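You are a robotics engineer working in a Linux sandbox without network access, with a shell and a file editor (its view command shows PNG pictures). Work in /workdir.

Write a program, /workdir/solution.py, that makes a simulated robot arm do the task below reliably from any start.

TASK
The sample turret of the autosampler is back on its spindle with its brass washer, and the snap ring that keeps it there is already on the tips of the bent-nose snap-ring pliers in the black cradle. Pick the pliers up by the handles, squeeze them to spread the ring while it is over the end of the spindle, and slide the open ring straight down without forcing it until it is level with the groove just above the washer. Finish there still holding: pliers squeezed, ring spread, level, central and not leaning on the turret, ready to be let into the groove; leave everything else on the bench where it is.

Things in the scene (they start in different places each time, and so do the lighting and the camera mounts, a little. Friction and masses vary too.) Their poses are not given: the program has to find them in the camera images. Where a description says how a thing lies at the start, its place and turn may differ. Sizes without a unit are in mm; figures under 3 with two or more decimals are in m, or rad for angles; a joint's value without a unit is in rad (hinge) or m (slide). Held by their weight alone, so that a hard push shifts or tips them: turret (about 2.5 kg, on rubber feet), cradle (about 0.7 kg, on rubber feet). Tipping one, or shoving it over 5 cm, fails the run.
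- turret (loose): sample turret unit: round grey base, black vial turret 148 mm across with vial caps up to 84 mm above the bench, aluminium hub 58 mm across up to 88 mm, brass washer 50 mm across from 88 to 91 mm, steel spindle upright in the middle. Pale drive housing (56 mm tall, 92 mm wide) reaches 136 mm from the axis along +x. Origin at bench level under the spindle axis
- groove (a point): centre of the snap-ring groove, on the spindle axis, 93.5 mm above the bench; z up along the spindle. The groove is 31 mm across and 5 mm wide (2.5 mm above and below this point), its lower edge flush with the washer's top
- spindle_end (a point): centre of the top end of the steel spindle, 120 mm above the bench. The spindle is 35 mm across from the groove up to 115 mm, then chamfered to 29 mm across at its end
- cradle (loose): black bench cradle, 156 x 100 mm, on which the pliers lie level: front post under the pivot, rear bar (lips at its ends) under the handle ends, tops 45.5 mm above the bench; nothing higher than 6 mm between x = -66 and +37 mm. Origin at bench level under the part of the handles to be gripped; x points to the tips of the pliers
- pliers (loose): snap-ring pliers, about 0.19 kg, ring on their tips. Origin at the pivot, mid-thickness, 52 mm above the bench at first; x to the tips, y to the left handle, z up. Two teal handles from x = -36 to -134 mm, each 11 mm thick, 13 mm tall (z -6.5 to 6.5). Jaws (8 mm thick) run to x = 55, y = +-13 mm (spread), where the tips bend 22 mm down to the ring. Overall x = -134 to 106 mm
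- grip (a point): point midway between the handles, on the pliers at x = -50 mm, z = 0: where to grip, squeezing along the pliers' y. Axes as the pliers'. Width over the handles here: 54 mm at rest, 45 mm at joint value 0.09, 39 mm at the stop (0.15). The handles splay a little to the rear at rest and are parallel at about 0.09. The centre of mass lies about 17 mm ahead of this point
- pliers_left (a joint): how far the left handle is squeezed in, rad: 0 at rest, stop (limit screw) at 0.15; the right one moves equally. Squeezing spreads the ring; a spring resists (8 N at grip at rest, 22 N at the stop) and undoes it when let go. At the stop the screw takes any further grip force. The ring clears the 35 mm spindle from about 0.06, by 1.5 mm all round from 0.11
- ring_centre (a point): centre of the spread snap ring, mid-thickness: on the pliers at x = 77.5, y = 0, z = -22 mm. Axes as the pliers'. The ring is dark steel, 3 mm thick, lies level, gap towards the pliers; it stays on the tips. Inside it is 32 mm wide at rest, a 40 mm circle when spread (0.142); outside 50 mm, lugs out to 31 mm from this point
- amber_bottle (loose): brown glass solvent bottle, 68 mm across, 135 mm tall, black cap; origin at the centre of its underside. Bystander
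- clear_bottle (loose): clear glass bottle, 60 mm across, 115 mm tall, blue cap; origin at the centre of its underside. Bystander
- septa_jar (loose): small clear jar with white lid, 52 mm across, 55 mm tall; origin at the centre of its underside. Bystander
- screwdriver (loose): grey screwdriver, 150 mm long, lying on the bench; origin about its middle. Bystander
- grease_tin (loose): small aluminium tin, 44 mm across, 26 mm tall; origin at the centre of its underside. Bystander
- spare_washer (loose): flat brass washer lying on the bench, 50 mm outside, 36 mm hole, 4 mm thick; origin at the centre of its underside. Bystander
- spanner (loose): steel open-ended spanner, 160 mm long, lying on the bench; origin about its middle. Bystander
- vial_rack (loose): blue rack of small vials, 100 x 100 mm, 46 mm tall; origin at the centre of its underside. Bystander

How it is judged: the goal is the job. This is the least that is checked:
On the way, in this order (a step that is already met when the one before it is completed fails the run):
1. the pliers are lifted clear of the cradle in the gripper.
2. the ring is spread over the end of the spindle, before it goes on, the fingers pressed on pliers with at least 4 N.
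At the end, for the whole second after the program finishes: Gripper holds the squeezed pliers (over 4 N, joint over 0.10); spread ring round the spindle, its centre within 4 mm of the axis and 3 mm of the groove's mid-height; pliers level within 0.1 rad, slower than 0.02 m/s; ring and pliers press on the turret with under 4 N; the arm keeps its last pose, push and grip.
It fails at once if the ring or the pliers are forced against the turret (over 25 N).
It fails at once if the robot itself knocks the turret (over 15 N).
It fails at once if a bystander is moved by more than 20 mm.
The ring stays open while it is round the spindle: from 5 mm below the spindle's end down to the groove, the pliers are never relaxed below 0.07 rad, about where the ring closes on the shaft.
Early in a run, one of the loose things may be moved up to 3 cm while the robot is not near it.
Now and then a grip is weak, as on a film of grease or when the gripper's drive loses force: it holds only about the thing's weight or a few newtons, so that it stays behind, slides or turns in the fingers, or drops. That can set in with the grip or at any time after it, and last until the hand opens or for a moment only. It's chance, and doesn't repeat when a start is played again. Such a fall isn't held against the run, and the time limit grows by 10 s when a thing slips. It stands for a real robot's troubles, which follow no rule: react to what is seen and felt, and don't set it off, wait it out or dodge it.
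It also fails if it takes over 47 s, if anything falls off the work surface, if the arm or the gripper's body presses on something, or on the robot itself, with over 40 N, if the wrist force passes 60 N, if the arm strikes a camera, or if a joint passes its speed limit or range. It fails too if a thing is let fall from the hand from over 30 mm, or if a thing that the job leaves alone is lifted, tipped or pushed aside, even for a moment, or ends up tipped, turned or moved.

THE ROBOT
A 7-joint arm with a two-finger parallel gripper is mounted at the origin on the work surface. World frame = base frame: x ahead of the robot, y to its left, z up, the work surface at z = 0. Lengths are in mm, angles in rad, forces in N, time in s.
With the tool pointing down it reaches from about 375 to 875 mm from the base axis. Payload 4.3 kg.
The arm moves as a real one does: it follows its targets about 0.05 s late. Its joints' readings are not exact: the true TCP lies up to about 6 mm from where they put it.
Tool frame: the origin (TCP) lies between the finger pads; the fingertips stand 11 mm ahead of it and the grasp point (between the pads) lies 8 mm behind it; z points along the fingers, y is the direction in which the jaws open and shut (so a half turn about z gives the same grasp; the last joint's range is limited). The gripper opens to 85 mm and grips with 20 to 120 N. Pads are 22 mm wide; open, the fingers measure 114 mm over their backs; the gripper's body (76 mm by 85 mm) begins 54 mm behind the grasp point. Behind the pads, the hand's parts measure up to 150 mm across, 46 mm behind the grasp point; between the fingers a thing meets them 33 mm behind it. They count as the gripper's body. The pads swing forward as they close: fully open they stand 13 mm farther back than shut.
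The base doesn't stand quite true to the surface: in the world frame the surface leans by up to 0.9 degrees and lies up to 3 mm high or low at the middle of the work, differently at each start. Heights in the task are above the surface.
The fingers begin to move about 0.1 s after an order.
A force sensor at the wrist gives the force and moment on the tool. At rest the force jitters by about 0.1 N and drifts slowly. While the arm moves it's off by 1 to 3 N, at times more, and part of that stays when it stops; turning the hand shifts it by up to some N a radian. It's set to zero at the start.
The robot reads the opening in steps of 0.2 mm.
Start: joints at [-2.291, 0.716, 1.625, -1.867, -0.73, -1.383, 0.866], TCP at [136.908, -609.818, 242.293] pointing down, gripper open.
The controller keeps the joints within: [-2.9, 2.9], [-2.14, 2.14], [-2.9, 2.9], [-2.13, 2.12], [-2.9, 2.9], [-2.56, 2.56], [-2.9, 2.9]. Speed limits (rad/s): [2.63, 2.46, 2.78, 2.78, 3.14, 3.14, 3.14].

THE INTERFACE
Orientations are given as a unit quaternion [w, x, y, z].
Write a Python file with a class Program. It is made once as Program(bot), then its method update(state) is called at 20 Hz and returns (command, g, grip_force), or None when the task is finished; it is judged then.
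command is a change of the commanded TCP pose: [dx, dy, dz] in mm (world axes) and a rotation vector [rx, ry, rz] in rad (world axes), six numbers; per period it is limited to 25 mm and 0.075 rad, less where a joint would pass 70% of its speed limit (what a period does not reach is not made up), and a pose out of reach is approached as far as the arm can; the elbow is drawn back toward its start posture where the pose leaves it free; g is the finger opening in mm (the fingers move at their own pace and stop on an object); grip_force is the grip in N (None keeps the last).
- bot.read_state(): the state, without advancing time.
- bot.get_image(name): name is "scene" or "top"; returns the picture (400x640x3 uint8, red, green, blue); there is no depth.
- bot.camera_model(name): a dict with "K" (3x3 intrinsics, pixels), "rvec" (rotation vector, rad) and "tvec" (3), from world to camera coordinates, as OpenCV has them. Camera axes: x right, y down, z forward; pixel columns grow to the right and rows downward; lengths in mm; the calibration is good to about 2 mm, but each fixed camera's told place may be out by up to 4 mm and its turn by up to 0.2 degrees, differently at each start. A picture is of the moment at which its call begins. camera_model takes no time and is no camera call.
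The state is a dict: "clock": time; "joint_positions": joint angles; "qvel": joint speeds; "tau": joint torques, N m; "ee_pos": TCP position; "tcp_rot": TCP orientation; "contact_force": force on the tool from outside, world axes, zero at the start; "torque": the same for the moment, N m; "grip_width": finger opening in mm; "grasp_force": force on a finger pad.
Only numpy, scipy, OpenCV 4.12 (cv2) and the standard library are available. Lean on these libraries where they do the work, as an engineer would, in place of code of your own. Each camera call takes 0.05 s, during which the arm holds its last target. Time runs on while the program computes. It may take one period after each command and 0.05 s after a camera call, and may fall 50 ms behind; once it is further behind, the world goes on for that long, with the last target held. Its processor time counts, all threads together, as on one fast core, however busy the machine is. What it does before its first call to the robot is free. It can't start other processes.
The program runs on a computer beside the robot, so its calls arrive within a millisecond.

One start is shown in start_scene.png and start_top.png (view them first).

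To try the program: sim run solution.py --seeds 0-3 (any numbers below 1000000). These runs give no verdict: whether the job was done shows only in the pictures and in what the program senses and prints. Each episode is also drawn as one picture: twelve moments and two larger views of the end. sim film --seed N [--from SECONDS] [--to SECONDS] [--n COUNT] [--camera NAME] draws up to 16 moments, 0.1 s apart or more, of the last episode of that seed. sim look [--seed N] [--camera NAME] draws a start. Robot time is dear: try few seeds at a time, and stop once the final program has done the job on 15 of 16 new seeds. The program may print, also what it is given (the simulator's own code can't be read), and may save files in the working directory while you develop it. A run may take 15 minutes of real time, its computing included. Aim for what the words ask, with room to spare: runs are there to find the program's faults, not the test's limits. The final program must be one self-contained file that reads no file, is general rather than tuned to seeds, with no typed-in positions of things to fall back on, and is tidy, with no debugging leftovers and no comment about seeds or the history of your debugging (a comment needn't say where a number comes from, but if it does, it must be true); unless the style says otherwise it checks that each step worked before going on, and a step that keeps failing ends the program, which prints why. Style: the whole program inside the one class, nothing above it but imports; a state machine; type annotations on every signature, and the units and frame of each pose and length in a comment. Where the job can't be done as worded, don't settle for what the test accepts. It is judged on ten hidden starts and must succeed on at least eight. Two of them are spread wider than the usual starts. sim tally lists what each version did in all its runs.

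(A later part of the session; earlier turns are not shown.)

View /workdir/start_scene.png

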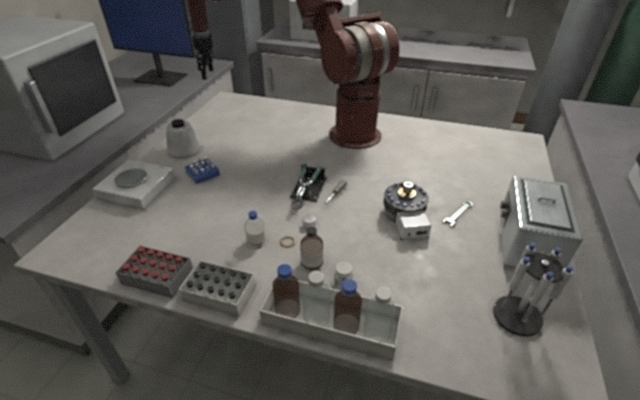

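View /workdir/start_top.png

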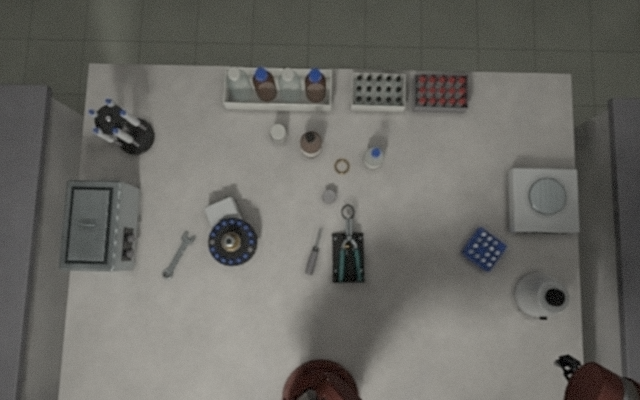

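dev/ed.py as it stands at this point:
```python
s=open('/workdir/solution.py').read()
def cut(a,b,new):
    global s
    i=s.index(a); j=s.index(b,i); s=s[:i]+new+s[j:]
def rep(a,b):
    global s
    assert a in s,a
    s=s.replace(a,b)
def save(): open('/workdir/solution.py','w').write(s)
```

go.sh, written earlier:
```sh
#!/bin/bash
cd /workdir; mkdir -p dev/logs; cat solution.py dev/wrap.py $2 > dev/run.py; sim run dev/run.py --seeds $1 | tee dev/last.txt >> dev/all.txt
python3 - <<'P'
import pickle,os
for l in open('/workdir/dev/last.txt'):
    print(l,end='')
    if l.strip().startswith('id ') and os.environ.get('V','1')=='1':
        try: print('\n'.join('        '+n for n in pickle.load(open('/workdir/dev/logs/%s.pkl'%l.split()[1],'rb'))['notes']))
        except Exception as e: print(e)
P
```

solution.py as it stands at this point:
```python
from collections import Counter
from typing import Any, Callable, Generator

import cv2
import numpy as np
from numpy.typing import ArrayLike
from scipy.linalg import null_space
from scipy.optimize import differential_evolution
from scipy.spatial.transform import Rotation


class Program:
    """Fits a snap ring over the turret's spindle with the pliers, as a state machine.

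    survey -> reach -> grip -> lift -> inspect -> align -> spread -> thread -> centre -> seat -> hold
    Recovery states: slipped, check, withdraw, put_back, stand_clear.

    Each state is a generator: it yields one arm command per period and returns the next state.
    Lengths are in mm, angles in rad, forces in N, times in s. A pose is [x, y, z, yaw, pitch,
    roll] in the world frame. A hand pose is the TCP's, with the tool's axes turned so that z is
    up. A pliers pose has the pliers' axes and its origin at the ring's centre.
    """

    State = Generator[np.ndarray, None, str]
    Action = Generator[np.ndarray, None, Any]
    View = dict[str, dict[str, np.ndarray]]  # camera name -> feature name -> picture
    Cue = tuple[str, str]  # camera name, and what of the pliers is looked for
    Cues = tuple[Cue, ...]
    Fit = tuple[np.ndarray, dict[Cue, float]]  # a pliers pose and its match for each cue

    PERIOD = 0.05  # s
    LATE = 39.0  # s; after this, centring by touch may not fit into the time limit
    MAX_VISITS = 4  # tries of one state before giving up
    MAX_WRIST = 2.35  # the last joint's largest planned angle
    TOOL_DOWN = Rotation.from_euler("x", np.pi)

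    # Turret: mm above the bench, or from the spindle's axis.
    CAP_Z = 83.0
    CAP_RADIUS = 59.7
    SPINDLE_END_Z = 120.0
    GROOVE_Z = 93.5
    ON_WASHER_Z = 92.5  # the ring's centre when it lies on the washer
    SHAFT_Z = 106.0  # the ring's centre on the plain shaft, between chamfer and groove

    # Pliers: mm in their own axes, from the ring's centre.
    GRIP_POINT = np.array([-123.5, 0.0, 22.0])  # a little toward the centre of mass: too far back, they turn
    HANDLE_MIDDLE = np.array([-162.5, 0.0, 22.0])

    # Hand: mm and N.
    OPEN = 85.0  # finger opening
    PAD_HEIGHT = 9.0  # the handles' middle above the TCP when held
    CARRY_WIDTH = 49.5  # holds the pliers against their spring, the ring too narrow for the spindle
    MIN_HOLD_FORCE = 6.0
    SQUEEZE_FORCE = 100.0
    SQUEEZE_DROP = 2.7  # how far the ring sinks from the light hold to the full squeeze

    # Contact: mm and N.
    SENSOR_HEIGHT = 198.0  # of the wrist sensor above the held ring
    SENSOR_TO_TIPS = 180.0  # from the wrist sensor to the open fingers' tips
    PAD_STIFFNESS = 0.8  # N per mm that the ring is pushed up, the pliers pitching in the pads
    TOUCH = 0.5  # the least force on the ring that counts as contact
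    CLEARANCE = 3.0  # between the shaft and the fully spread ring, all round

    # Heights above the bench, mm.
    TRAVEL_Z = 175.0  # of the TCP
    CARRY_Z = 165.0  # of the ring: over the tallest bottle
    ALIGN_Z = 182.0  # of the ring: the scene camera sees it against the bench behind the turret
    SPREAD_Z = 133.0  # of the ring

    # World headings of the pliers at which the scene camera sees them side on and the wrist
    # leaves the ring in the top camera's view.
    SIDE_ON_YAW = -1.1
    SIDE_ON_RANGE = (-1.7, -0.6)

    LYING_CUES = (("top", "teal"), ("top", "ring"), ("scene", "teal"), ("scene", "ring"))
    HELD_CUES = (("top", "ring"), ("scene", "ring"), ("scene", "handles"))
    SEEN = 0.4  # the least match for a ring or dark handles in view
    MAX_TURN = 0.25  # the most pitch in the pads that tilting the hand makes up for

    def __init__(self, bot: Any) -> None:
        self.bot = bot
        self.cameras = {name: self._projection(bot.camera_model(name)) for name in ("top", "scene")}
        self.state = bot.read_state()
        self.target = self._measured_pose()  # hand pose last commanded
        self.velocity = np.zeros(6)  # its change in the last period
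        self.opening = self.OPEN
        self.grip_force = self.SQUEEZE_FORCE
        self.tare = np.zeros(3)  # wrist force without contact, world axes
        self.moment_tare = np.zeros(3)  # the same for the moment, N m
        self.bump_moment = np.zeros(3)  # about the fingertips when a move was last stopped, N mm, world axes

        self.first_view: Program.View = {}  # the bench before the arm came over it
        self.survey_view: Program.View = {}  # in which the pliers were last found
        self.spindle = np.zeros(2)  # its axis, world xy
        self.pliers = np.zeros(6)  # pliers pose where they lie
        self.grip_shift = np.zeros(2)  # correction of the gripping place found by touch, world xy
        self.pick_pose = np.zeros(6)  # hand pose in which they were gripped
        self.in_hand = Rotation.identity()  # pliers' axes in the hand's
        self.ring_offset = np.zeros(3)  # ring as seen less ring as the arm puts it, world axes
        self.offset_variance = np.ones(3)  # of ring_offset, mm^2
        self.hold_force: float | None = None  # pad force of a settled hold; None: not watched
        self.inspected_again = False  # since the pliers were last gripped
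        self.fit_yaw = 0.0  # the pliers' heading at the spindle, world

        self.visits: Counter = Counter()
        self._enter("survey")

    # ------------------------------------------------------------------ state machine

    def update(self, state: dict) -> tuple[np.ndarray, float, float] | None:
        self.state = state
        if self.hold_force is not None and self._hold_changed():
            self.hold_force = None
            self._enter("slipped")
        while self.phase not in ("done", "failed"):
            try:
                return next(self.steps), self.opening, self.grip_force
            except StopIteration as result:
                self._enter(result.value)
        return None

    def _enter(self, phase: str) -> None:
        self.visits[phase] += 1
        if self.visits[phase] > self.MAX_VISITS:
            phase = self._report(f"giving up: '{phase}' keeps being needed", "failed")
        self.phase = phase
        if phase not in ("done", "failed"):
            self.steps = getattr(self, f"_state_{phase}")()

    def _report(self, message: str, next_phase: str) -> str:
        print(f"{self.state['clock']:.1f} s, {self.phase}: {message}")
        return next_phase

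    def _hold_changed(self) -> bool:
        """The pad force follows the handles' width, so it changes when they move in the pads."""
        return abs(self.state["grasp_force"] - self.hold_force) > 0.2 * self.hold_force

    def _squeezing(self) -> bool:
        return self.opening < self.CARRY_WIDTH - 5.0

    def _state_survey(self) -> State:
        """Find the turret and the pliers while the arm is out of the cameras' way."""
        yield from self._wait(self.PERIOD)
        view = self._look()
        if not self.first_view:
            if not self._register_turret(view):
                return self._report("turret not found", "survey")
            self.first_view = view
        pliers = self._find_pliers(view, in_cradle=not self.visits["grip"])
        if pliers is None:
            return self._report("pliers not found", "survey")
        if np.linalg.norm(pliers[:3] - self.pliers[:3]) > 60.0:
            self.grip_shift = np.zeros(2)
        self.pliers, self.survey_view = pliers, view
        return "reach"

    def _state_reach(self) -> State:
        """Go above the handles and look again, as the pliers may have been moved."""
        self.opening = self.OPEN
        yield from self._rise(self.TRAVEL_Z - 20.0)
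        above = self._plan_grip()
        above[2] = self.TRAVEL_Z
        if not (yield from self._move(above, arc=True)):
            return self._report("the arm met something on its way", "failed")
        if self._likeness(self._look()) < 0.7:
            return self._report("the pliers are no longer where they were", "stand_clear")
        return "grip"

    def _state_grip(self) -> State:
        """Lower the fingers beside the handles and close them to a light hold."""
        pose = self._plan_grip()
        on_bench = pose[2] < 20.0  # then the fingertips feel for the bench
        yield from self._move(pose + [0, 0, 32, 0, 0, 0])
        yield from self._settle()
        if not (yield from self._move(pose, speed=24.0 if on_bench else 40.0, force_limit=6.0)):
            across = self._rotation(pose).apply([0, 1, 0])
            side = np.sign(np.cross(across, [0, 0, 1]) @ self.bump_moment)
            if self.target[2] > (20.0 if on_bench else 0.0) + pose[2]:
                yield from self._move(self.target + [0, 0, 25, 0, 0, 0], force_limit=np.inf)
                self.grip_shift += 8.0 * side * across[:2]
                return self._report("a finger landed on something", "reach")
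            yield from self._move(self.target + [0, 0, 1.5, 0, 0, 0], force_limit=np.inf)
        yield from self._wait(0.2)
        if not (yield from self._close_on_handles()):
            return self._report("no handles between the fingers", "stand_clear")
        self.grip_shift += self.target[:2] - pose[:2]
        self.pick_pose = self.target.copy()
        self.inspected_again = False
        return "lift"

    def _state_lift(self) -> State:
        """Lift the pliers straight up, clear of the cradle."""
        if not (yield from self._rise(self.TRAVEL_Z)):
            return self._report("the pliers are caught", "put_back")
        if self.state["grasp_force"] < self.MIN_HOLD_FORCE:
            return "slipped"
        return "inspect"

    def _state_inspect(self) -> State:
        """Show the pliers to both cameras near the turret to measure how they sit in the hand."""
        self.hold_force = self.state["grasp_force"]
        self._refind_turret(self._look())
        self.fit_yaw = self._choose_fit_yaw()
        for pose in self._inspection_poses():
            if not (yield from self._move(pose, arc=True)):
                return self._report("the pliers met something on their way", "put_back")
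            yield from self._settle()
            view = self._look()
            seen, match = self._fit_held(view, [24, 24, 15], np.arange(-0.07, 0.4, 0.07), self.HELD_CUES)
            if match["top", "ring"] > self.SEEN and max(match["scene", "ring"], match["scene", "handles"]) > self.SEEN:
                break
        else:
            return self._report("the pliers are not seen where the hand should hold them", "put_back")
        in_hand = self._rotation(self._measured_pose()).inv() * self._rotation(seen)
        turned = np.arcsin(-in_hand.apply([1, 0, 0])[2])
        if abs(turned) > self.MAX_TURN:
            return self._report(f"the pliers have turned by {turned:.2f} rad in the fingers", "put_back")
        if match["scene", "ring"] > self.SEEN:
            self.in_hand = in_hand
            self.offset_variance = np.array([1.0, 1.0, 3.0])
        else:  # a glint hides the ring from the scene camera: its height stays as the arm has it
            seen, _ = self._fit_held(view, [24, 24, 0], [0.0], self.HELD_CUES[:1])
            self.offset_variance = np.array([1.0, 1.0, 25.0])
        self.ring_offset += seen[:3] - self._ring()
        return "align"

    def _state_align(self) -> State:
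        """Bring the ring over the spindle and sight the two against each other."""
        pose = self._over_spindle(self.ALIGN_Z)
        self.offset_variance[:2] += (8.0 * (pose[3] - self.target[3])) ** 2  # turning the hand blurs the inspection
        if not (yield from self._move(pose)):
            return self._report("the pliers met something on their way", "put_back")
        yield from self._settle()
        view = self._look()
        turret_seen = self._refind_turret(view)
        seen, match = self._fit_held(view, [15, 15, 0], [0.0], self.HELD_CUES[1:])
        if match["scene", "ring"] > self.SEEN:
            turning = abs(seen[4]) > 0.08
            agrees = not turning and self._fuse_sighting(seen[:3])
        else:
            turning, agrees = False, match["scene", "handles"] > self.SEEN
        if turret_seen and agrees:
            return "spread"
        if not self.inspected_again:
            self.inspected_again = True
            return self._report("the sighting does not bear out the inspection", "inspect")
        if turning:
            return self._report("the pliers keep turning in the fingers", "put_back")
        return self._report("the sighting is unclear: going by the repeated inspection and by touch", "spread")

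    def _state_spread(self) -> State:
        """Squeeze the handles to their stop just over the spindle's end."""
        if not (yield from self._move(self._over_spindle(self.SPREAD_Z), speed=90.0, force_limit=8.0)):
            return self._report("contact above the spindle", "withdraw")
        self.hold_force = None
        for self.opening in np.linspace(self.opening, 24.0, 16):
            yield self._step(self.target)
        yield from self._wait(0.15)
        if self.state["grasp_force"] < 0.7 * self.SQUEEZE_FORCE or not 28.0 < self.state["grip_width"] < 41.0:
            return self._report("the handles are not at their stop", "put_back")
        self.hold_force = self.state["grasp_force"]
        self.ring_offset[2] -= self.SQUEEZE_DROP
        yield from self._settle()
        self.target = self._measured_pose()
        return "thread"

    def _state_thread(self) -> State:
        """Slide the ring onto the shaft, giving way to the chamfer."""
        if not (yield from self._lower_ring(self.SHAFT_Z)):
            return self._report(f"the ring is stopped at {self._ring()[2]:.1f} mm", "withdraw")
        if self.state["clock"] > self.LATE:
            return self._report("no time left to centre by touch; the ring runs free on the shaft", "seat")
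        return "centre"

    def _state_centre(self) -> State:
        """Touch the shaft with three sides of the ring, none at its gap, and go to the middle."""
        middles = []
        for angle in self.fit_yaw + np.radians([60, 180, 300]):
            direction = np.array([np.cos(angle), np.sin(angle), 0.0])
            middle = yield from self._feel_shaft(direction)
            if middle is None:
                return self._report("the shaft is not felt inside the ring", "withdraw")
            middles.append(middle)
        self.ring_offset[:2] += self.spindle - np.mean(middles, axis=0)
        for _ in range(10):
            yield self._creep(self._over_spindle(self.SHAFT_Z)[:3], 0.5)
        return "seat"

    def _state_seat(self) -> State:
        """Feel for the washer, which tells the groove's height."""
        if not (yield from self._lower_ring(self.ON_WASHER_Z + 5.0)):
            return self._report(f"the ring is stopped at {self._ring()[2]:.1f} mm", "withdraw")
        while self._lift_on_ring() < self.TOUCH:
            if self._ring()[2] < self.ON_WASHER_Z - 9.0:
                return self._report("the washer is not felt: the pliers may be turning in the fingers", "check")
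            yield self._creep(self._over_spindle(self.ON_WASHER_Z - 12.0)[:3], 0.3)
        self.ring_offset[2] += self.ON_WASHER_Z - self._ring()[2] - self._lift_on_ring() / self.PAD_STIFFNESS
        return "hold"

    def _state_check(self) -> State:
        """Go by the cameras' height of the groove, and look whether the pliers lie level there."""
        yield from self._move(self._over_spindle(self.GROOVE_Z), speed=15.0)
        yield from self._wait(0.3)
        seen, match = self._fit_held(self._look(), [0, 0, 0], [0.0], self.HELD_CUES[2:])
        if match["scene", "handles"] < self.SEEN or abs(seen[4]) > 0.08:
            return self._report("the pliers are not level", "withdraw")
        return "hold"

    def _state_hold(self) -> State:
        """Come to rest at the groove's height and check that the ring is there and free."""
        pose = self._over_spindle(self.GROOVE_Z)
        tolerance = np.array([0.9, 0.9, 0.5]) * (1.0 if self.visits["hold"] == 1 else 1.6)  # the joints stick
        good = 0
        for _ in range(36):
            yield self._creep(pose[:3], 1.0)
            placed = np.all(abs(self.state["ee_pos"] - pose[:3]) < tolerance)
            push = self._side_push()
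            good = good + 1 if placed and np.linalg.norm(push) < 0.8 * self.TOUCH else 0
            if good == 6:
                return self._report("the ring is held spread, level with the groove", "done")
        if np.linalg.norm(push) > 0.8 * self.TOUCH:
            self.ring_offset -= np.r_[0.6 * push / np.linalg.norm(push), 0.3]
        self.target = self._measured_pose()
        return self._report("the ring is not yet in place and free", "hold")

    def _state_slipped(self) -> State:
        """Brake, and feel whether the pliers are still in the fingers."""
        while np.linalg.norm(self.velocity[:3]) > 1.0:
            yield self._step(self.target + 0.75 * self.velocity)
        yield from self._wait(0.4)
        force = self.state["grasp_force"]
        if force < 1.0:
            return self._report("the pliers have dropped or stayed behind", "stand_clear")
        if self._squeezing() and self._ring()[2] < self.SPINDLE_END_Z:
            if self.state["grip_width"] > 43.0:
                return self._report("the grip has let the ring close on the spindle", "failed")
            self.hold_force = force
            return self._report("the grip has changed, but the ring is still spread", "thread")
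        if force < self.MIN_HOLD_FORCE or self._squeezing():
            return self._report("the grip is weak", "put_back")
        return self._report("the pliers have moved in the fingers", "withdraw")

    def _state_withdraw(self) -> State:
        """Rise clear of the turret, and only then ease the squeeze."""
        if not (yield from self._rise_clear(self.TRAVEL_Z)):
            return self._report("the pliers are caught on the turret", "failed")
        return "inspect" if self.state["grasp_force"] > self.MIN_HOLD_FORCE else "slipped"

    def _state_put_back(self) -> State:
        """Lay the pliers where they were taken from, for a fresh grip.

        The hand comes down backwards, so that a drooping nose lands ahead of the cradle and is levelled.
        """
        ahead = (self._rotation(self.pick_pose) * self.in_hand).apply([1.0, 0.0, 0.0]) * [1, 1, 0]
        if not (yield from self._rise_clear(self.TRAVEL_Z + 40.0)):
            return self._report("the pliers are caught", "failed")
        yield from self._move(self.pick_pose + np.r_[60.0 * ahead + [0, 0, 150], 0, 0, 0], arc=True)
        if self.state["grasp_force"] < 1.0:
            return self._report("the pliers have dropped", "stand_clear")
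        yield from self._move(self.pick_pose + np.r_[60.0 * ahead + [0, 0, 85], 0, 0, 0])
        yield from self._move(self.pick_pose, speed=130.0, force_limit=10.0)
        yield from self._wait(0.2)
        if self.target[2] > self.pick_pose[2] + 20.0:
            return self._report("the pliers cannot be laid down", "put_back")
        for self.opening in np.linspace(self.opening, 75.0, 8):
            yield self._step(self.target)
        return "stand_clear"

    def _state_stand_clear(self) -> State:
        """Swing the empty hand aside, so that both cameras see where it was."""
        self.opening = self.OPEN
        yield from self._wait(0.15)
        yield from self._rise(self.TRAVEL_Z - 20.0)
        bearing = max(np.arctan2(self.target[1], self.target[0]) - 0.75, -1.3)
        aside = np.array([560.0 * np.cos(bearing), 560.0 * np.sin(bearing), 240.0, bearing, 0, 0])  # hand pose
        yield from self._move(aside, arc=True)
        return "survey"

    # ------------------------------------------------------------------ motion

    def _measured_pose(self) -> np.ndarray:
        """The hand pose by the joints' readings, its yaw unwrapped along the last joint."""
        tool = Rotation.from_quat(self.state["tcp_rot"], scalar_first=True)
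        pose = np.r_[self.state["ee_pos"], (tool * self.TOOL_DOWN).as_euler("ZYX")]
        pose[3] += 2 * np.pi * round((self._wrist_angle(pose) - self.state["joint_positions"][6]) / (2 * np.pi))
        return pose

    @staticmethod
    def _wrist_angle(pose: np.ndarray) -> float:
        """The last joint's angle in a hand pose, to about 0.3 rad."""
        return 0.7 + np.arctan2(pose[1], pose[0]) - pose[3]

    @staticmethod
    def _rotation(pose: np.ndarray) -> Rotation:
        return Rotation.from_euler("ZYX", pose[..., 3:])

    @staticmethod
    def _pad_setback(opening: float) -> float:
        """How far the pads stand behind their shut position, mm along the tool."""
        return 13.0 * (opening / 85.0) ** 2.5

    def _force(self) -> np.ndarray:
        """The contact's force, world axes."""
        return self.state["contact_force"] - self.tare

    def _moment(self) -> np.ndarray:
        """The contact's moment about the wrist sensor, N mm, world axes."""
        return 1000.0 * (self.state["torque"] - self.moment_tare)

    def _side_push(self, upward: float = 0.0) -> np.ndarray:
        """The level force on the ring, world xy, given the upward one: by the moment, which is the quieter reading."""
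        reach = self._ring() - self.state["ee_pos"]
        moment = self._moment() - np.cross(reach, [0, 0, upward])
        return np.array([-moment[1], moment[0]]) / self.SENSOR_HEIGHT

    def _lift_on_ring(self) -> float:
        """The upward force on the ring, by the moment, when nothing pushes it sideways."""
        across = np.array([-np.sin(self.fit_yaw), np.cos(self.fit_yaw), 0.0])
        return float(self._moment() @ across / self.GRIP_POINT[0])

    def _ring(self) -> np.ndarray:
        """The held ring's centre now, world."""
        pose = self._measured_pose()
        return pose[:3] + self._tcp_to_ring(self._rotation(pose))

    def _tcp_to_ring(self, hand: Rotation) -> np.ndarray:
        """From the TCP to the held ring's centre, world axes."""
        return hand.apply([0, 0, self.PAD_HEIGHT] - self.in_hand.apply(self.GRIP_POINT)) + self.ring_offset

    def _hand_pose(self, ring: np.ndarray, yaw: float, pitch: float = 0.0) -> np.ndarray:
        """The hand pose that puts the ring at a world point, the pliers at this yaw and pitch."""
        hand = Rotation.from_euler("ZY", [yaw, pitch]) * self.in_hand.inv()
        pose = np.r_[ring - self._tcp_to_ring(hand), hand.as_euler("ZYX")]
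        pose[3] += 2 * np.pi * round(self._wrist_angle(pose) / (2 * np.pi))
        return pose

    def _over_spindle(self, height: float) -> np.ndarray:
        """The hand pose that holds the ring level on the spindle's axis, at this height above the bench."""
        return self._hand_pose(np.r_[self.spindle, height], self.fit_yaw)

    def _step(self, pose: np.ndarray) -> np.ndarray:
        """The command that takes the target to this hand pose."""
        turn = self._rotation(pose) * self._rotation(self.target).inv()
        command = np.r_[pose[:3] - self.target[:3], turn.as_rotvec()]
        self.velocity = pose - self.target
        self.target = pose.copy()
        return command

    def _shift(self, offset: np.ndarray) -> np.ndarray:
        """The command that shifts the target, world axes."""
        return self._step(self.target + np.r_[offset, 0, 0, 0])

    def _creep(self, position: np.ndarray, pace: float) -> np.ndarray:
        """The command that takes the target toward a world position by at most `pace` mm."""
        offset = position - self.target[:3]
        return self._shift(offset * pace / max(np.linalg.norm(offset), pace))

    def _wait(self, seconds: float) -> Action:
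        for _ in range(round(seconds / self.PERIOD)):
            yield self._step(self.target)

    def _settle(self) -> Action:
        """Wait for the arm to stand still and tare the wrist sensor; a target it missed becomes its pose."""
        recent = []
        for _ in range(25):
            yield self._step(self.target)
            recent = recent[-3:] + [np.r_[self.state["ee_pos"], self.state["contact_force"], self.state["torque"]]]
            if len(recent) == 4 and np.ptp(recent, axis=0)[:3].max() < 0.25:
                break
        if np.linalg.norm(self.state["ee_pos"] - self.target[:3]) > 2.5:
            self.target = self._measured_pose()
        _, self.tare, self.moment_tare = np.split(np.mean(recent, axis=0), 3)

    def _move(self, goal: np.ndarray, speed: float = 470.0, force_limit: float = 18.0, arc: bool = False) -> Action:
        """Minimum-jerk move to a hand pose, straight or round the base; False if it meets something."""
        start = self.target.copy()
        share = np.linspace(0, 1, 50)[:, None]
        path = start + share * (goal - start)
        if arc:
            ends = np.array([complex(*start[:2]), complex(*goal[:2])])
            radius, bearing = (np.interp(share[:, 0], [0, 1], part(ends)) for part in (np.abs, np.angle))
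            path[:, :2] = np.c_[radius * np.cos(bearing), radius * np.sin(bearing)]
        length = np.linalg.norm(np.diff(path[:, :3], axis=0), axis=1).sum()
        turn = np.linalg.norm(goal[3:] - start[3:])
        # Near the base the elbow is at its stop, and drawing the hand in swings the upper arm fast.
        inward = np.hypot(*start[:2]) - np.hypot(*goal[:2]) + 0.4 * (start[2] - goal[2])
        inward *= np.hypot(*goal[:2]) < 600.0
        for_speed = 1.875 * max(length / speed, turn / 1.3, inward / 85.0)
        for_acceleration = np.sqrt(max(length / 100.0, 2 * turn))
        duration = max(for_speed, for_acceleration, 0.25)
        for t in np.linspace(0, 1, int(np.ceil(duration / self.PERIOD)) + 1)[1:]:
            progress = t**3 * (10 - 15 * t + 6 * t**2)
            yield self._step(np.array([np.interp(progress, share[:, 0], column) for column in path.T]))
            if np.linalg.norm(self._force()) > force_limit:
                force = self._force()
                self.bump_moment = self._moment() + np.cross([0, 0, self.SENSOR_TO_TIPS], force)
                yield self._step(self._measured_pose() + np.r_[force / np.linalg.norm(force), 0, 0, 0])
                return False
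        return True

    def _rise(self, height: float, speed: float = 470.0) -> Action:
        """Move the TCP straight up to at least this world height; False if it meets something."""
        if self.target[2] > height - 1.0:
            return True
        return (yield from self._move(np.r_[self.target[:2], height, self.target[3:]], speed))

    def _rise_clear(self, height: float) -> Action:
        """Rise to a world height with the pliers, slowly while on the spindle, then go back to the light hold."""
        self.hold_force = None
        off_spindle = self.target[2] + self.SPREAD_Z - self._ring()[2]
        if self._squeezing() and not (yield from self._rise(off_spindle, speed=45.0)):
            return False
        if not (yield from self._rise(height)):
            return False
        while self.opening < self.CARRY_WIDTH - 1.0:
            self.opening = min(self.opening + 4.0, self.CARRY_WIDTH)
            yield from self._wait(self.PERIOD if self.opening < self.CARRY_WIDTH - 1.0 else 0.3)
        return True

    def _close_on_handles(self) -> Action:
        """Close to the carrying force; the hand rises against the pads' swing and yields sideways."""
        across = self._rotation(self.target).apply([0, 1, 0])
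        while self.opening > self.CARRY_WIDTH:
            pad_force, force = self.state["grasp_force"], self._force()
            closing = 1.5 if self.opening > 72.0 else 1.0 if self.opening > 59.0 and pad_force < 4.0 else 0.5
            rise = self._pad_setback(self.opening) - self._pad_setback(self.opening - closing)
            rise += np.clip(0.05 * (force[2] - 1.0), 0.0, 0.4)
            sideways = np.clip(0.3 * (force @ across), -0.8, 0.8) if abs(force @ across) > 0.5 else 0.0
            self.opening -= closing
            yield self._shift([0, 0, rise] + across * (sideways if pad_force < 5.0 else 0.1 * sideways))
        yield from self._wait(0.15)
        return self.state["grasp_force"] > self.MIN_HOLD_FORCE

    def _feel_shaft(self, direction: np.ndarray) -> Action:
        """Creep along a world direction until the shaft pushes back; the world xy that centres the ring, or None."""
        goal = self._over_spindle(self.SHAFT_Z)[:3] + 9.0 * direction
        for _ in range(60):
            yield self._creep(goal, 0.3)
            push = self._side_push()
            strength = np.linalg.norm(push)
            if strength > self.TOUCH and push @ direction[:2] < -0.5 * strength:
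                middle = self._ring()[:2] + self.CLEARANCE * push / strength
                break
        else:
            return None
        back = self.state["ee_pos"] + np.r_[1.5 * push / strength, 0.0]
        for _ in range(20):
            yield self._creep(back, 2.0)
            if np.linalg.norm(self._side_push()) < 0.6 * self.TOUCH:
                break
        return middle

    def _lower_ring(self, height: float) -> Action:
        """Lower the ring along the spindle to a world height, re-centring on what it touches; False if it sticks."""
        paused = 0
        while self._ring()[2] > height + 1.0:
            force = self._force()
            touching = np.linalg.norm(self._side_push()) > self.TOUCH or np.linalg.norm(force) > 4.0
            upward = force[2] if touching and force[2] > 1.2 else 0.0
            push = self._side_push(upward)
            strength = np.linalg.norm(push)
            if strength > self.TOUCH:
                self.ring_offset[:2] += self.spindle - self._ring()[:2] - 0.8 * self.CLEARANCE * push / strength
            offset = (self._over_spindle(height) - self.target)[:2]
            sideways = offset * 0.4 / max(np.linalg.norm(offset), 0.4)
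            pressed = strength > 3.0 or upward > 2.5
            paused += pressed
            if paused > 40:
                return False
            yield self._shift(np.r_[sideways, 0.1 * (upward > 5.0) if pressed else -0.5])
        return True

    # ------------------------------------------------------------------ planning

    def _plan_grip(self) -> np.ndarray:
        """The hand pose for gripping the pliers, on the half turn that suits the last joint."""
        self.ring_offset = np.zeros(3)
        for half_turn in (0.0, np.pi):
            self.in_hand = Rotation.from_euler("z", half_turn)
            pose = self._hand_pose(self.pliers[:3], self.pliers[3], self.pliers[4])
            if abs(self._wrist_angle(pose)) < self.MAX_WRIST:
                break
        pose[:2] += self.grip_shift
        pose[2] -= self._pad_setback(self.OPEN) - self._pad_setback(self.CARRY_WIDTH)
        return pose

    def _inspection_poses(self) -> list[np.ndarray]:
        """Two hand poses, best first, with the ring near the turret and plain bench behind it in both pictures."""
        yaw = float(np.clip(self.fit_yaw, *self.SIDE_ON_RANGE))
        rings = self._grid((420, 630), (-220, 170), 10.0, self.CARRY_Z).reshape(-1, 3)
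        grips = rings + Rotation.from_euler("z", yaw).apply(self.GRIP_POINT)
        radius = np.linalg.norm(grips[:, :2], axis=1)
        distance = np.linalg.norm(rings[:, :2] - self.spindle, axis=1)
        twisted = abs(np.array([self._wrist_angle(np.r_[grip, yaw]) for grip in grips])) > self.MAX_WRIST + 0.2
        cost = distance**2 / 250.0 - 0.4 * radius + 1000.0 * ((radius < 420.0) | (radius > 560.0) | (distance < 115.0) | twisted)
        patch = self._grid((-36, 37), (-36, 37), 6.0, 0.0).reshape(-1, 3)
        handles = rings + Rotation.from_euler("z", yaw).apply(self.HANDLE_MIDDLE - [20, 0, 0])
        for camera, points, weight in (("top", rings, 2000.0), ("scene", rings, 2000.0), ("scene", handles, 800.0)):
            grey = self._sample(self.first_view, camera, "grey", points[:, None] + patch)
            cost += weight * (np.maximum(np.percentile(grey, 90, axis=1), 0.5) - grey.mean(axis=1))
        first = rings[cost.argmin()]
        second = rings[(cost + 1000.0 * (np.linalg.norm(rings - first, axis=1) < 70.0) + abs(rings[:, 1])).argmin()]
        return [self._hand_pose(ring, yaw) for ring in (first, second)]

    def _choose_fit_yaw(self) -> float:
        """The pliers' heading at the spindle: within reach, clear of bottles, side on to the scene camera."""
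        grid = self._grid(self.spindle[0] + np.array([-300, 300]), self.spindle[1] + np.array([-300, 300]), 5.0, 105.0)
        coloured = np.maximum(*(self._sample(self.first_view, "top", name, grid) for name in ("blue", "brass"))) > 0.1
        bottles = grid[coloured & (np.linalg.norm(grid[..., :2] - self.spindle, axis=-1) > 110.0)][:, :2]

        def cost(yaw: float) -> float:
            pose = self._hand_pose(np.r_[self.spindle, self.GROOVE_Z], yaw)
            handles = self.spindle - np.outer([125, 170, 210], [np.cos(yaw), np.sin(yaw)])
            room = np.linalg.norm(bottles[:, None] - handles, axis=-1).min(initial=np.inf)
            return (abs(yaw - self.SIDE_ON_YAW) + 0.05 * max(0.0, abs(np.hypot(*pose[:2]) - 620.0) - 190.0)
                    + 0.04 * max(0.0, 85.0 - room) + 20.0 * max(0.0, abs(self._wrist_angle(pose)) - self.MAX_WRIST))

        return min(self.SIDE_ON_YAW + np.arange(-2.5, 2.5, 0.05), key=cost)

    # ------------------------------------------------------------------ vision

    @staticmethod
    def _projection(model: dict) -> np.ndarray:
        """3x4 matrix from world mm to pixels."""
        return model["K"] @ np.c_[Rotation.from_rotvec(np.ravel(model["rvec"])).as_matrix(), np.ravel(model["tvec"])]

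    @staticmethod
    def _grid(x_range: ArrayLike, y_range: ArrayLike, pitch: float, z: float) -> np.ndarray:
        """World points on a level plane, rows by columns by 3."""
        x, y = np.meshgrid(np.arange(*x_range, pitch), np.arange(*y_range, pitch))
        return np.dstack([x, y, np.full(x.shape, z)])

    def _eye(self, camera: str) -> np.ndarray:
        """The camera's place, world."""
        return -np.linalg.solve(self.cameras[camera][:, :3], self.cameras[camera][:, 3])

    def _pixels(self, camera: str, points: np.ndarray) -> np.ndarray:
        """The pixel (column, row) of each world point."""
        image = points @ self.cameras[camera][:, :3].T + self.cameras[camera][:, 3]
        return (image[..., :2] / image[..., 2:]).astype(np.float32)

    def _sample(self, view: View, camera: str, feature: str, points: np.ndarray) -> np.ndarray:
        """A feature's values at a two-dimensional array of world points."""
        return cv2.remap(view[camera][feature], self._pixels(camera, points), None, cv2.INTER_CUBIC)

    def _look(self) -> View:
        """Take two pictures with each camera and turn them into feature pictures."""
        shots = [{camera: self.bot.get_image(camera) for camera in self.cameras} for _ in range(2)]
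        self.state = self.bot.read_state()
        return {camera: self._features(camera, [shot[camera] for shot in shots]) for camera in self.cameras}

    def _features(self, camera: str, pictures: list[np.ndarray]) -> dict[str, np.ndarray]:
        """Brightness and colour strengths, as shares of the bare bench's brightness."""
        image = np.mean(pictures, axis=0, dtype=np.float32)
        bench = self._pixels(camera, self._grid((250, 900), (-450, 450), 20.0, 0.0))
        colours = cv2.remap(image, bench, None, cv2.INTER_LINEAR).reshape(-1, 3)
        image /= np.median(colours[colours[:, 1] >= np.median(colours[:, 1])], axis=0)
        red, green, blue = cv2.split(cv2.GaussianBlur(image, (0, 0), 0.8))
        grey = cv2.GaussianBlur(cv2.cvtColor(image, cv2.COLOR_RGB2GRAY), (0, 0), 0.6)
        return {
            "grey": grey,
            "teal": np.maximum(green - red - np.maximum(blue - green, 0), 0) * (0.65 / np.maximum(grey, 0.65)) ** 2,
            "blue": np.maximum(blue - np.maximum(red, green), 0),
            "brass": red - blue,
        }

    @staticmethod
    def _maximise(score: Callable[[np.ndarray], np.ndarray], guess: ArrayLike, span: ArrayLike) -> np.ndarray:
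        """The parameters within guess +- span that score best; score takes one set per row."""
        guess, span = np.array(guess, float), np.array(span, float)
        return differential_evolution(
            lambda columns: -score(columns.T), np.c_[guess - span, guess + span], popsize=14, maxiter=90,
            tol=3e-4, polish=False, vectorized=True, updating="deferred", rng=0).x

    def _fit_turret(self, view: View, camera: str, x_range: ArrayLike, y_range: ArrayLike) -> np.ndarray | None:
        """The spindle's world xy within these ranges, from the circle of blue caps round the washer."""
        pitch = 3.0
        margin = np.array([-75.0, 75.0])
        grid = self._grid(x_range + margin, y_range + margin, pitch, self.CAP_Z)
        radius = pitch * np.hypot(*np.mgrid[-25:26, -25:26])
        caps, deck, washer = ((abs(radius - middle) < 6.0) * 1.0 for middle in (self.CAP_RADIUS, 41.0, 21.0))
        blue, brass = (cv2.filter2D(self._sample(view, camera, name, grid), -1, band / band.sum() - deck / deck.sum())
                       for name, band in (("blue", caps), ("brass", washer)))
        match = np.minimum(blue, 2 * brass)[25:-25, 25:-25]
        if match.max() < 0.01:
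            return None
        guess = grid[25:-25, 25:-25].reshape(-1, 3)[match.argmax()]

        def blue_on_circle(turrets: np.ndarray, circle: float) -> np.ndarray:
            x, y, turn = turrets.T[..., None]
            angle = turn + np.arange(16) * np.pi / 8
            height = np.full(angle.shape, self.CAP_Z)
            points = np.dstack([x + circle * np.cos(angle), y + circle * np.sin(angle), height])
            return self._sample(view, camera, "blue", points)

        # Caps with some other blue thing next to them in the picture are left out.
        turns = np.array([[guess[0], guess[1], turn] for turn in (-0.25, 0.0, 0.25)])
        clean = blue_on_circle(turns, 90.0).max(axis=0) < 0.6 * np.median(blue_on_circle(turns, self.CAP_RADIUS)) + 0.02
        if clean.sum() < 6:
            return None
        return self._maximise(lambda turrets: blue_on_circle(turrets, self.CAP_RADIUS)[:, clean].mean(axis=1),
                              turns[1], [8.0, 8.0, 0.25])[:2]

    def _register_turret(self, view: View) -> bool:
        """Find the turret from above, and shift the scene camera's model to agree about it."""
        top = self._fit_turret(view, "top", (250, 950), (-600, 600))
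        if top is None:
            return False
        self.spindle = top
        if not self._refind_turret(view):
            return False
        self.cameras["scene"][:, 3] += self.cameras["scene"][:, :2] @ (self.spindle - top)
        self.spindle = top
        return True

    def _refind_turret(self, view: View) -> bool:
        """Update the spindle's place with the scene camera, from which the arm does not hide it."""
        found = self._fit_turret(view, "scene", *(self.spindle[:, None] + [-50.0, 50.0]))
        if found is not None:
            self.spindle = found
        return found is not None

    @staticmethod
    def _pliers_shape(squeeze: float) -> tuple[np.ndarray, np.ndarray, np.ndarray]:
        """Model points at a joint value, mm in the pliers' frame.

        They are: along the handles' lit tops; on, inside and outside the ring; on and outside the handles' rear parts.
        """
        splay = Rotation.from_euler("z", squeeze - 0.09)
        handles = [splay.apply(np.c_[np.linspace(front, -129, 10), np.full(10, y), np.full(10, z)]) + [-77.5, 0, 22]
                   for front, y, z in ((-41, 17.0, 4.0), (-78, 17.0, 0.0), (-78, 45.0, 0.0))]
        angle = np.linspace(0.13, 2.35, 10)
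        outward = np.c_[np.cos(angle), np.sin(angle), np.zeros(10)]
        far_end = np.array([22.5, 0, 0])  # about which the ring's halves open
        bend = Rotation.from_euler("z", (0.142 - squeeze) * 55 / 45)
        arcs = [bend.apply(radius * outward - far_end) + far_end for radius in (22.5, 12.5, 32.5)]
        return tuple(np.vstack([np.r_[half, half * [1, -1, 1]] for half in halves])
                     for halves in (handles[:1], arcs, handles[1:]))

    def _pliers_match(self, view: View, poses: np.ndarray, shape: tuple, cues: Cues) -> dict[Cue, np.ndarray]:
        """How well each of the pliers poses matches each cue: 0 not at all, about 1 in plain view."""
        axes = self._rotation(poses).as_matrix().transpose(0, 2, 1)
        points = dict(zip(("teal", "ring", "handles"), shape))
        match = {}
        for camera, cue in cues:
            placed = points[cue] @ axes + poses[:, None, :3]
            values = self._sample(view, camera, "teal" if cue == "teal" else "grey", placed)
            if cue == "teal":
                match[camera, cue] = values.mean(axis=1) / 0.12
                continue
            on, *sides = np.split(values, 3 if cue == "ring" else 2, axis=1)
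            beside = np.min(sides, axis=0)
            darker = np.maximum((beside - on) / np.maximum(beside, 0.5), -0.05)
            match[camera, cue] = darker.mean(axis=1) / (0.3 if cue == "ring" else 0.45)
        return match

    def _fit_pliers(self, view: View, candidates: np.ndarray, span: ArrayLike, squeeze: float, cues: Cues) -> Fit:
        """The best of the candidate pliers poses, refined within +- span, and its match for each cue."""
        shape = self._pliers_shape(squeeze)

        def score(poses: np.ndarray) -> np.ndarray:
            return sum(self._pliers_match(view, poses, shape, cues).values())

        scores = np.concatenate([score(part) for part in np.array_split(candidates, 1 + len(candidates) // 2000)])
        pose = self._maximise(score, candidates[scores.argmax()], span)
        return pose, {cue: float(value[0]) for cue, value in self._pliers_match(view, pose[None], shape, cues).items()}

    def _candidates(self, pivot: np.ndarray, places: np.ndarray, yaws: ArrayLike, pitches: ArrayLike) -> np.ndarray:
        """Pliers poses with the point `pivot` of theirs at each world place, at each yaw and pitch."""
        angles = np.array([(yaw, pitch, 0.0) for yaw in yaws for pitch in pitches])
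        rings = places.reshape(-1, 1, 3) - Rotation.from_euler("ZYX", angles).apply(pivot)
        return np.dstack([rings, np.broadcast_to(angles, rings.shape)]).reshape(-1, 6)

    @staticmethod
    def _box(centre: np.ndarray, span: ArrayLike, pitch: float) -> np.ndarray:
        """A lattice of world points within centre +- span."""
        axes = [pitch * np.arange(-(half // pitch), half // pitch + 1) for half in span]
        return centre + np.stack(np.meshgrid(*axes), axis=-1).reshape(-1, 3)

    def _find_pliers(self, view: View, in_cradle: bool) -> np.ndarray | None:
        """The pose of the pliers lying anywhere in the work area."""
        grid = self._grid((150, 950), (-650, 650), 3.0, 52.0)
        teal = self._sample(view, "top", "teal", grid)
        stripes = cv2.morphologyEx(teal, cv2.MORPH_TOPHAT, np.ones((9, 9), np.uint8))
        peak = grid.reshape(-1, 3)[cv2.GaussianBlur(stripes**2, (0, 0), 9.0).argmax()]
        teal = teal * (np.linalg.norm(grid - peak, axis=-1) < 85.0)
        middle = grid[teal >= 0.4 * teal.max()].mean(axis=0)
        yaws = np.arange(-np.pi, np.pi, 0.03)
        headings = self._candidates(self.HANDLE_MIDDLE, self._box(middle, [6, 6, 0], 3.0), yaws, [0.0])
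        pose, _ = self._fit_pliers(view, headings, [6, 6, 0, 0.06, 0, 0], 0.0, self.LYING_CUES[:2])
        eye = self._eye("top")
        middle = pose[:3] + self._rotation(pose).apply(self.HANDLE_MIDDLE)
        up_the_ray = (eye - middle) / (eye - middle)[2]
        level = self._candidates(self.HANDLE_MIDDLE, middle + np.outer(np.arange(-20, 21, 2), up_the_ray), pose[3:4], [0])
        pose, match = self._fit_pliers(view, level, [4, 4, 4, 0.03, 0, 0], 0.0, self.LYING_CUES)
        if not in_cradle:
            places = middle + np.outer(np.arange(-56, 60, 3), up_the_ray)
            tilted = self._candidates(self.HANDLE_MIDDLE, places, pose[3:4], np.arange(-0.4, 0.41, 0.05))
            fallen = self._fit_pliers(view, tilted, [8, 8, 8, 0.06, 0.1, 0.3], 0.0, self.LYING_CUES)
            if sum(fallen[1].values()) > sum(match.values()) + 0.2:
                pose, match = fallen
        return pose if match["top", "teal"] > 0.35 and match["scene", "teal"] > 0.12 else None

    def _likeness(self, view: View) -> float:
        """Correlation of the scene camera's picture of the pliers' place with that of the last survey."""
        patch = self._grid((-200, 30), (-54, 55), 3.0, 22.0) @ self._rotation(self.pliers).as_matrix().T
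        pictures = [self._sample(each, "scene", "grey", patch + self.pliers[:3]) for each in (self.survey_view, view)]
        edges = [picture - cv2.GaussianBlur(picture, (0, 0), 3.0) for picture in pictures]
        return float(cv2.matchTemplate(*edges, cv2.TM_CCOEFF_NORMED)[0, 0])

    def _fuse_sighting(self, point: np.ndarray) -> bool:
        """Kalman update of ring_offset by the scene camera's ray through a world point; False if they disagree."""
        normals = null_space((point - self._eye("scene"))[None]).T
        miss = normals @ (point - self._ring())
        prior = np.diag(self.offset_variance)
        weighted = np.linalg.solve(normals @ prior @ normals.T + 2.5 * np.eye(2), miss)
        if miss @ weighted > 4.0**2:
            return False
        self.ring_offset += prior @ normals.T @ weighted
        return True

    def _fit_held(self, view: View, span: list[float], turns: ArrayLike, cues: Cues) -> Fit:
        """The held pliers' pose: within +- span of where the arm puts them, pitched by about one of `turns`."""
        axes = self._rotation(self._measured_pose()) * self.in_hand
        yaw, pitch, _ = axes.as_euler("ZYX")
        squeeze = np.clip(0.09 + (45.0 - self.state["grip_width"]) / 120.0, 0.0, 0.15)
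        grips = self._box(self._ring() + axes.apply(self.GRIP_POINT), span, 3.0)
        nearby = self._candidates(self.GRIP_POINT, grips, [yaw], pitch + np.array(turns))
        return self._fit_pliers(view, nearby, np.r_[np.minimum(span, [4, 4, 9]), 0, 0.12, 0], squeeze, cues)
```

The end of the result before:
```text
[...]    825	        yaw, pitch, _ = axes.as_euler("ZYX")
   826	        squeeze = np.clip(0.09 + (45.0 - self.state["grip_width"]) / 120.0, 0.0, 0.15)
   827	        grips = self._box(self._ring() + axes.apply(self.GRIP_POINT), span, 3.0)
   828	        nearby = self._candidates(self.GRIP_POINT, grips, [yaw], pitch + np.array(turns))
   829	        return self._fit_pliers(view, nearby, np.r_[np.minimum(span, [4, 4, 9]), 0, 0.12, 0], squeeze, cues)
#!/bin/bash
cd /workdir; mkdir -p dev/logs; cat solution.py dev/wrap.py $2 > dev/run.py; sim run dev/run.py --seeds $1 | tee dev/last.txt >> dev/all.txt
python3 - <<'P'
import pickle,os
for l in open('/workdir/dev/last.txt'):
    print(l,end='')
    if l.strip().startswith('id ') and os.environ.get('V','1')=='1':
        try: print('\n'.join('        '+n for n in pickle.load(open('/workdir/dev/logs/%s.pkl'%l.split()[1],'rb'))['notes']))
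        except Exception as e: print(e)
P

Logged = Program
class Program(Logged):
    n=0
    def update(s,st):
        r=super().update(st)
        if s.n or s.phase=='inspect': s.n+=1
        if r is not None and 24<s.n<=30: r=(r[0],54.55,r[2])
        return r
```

```bash
cd /workdir && cat > /tmp/e.py <<'E'
import sys; sys.path.insert(0,'/workdir/dev')
from ed import *
rep('''        while self.opening > self.CARRY_WIDTH:
            pad_force, force = self.state["grasp_force"], self._force()
            closing = 1.5 if self.opening > 72.0 else 1.0 if self.opening > 59.0 and pad_force < 4.0 else 0.5
''','''        pauses = 0
        while self.opening > self.CARRY_WIDTH:
            pad_force, force = self.state["grasp_force"], self._force()
            closing = 1.5 if self.opening > 72.0 else 1.0 if self.opening > 59.0 and pad_force < 4.0 else 0.5
            if force[2] > 5.0 and pauses < 12:  # the pads press the pliers down: let the arm catch up
                closing, pauses = 0.0, pauses + 1
''')
rep("self._likeness(self._look()) < 0.7","self._likeness(self._look()) < 0.65")
rep('''        cost = distance**2 / 250.0 - 0.4 * radius + 1000.0 * ((radius < 420.0) | (radius > 560.0) | (distance < 115.0) | twisted)
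''','''        unfit = (radius < 420.0) | (radius > 560.0) | (distance < 115.0) | twisted
        cost = distance**2 / 250.0 - 0.4 * radius + 1000.0 * unfit
''')
rep('''        level = self._candidates(self.HANDLE_MIDDLE, middle + np.outer(np.arange(-20, 21, 2), up_the_ray), pose[3:4], [0])
''','''        places = middle + np.outer(np.arange(-20, 21, 2), up_the_ray)
        level = self._candidates(self.HANDLE_MIDDLE, places, pose[3:4], [0.0])
''')
save()
E
python3 /tmp/e.py; awk 'length>120{print FILENAME": "FNR}' solution.py; dev/go.sh 100; dev/go.sh 103
```

```text
seed 100: ran (32.86 s, 0.66 s of it while the program computed)
  peaks (forces smoothed over 0.04 s; joint_speed as a share of its limit): {'wrist_N': 27.55, 'joint_speed': 0.4}
  printed:
    id 224661_18316
        0.00 -> survey w 85.4 f 0.0 off [0. 0. 0.] ring [ 163.84 -730.13  228.82] sp [0. 0.] yaw 0.00
        0.25   fit [ 671.26 -126.97   30.  ] [51.14  0.    0.  ] d [ 671.26 -126.97   30.  ] [0.75 0.74]
        0.25   fit [ 671.46 -128.48   28.76] [50.9  0.   0. ] d [ 671.46 -128.48   28.76] [0.75 0.69 0.74 0.69]
        0.25 -> reach w 84.9 f 0.0 off [0. 0. 0.] ring [ 163.85 -730.14  228.86] sp [486.75 265.76] yaw 0.00
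        3.29 -> grip w 84.9 f 0.0 off [0. 0. 0.] ring [ 671.61 -130.72  162.74] sp [486.75 265.76] yaw 0.00
        9.84 -> lift w 49.6 f 10.4 off [0. 0. 0.] ring [ 670.54 -126.92   31.88] sp [486.75 265.76] yaw 0.00
        10.99 -> inspect w 49.6 f 10.4 off [0. 0. 0.] ring [ 671.23 -128.01  163.86] sp [486.75 265.76] yaw 0.00
        15.17   fit [469.78  97.68 165.18] [-90.05   4.23   0.  ] d [  9.67 -11.77  -0.43] [0.9  0.87 0.99]
        15.17 -> align w 49.6 f 10.4 off [ 10.33 -12.6    4.86] ring [469.78  97.68 165.18] sp [498.17 284.97] yaw -0.90
        17.93   fit [499.77 285.8  182.28] [-89.83  -0.36   0.  ] d [ 1.44  0.83 -0.  ] [0.99 1.35]
        17.93 -> spread w 49.6 f 10.4 off [ 10.42 -12.37   4.45] ring [498.42 285.21 181.87] sp [498.49 284.93] yaw -0.90
        20.18 -> thread w 35.0 f 99.8 off [ 10.42 -12.37   1.75] ring [498.71 285.49 130.44] sp [498.49 284.93] yaw -0.90
        22.63 -> centre w 35.0 f 99.8 off [ 10.42 -12.37   1.75] ring [498.4  284.24 106.71] sp [498.49 284.93] yaw -0.90
        26.23 -> seat w 35.0 f 99.8 off [ 12.28 -12.     1.75] ring [498.65 283.44 106.31] sp [498.49 284.93] yaw -0.90
        28.23 -> hold w 35.0 f 99.9 off [ 12.28 -12.     2.33] ring [498.42 284.23  91.71] sp [498.49 284.93] yaw -0.90
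        30.03 -> hold w 35.0 f 99.7 off [ 12.28 -12.     2.33] ring [497.85 283.92  93.45] sp [498.49 284.93] yaw -0.90
        31.28 -> done w 35.0 f 99.7 off [ 12.28 -12.     2.33] ring [499.47 285.52  94.14] sp [498.49 284.93] yaw -0.90
        31.48   fit [499.44 285.52  94.14] [-90.05  -0.84   0.  ] d [-0. -0. -0.] [0.87]
    30.0 s, hold: the ring is not yet in place and free
    31.3 s, hold: the ring is held spread, level with the groove
seed 100 drawn, picture: /workdir/pics/film_48_100.png
1 run
seed 103: ran (30.0 s, 0.6 s of it while the program computed)
  peaks (forces smoothed over 0.04 s; joint_speed as a share of its limit): {'wrist_N': 9.36, 'joint_speed': 0.38}
  printed:
    id 224754_20635
        0.00 -> survey w 85.4 f 0.0 off [0. 0. 0.] ring [ 163.86 -730.13  228.83] sp [0. 0.] yaw 0.00
        0.25   fit [558.61 319.81  30.  ] [13.53  0.    0.  ] d [558.61 319.81  30.  ] [1.13 1.15]
        0.25   fit [558.99 320.64  25.13] [13.47  0.    0.  ] d [558.99 320.64  25.13] [1.13 1.16 0.32 0.01]
        0.25 -> reach w 84.9 f 0.0 off [0. 0. 0.] ring [ 163.86 -730.12  228.83] sp [ 472.68 -256.11] yaw 0.00
        5.16 -> grip w 84.9 f 0.0 off [0. 0. 0.] ring [558.93 319.61 162.04] sp [ 472.68 -256.11] yaw 0.00
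        10.71 -> lift w 49.6 f 11.8 off [0. 0. 0.] ring [559.6  319.39  26.34] sp [ 472.68 -256.11] yaw 0.00
        11.91 -> inspect w 49.6 f 11.8 off [0. 0. 0.] ring [559.74 320.75 164.3 ] sp [ 472.68 -256.11] yaw 0.00
        14.38   fit [ 529.14 -101.58  169.39] [-109.94   -0.21    0.  ] d [-1.16  8.2   3.98] [1.15 0.46 0.62]
        14.38 -> align w 49.6 f 11.8 off [-1.18  8.23  3.77] ring [ 529.14 -101.58  169.39] sp [ 459.47 -268.2 ] yaw -1.10
        16.77   fit [ 458.47 -267.63  182.97] [-110.1     0.31    0.  ] d [-0.77  1.2  -0.  ] [0.67 1.32]
        16.77 -> spread w 49.6 f 11.8 off [-1.38  8.59  3.8 ] ring [ 459.04 -268.47  182.99] sp [ 459.78 -268.05] yaw -1.10
        19.02 -> thread w 36.2 f 100.0 off [-1.38  8.59  1.1 ] ring [ 460.07 -267.88  130.8 ] sp [ 459.78 -268.05] yaw -1.10
        21.48 -> centre w 36.2 f 100.0 off [-1.38  8.59  1.1 ] ring [ 459.67 -268.38  106.68] sp [ 459.78 -268.05] yaw -1.10
        25.38 -> seat w 36.2 f 100.0 off [-1.42  8.28  1.1 ] ring [ 459.96 -268.45  106.21] sp [ 459.78 -268.05] yaw -1.10
        27.62 -> hold w 36.2 f 100.2 off [-1.42  8.28  3.66] ring [ 459.75 -268.41   91.82] sp [ 459.78 -268.05] yaw -1.10
        28.43 -> done w 36.2 f 100.0 off [-1.42  8.28  3.66] ring [ 458.98 -268.22   93.23] sp [ 459.78 -268.05] yaw -1.10
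        28.62   fit [ 458.93 -268.16   93.2 ] [-110.     -1.06    0.  ] d [ 0.02  0.01 -0.  ] [1.]
    28.4 s, hold: the ring is held spread, level with the groove
seed 103 drawn, picture: /workdir/pics/film_49_103.png
1 run
```

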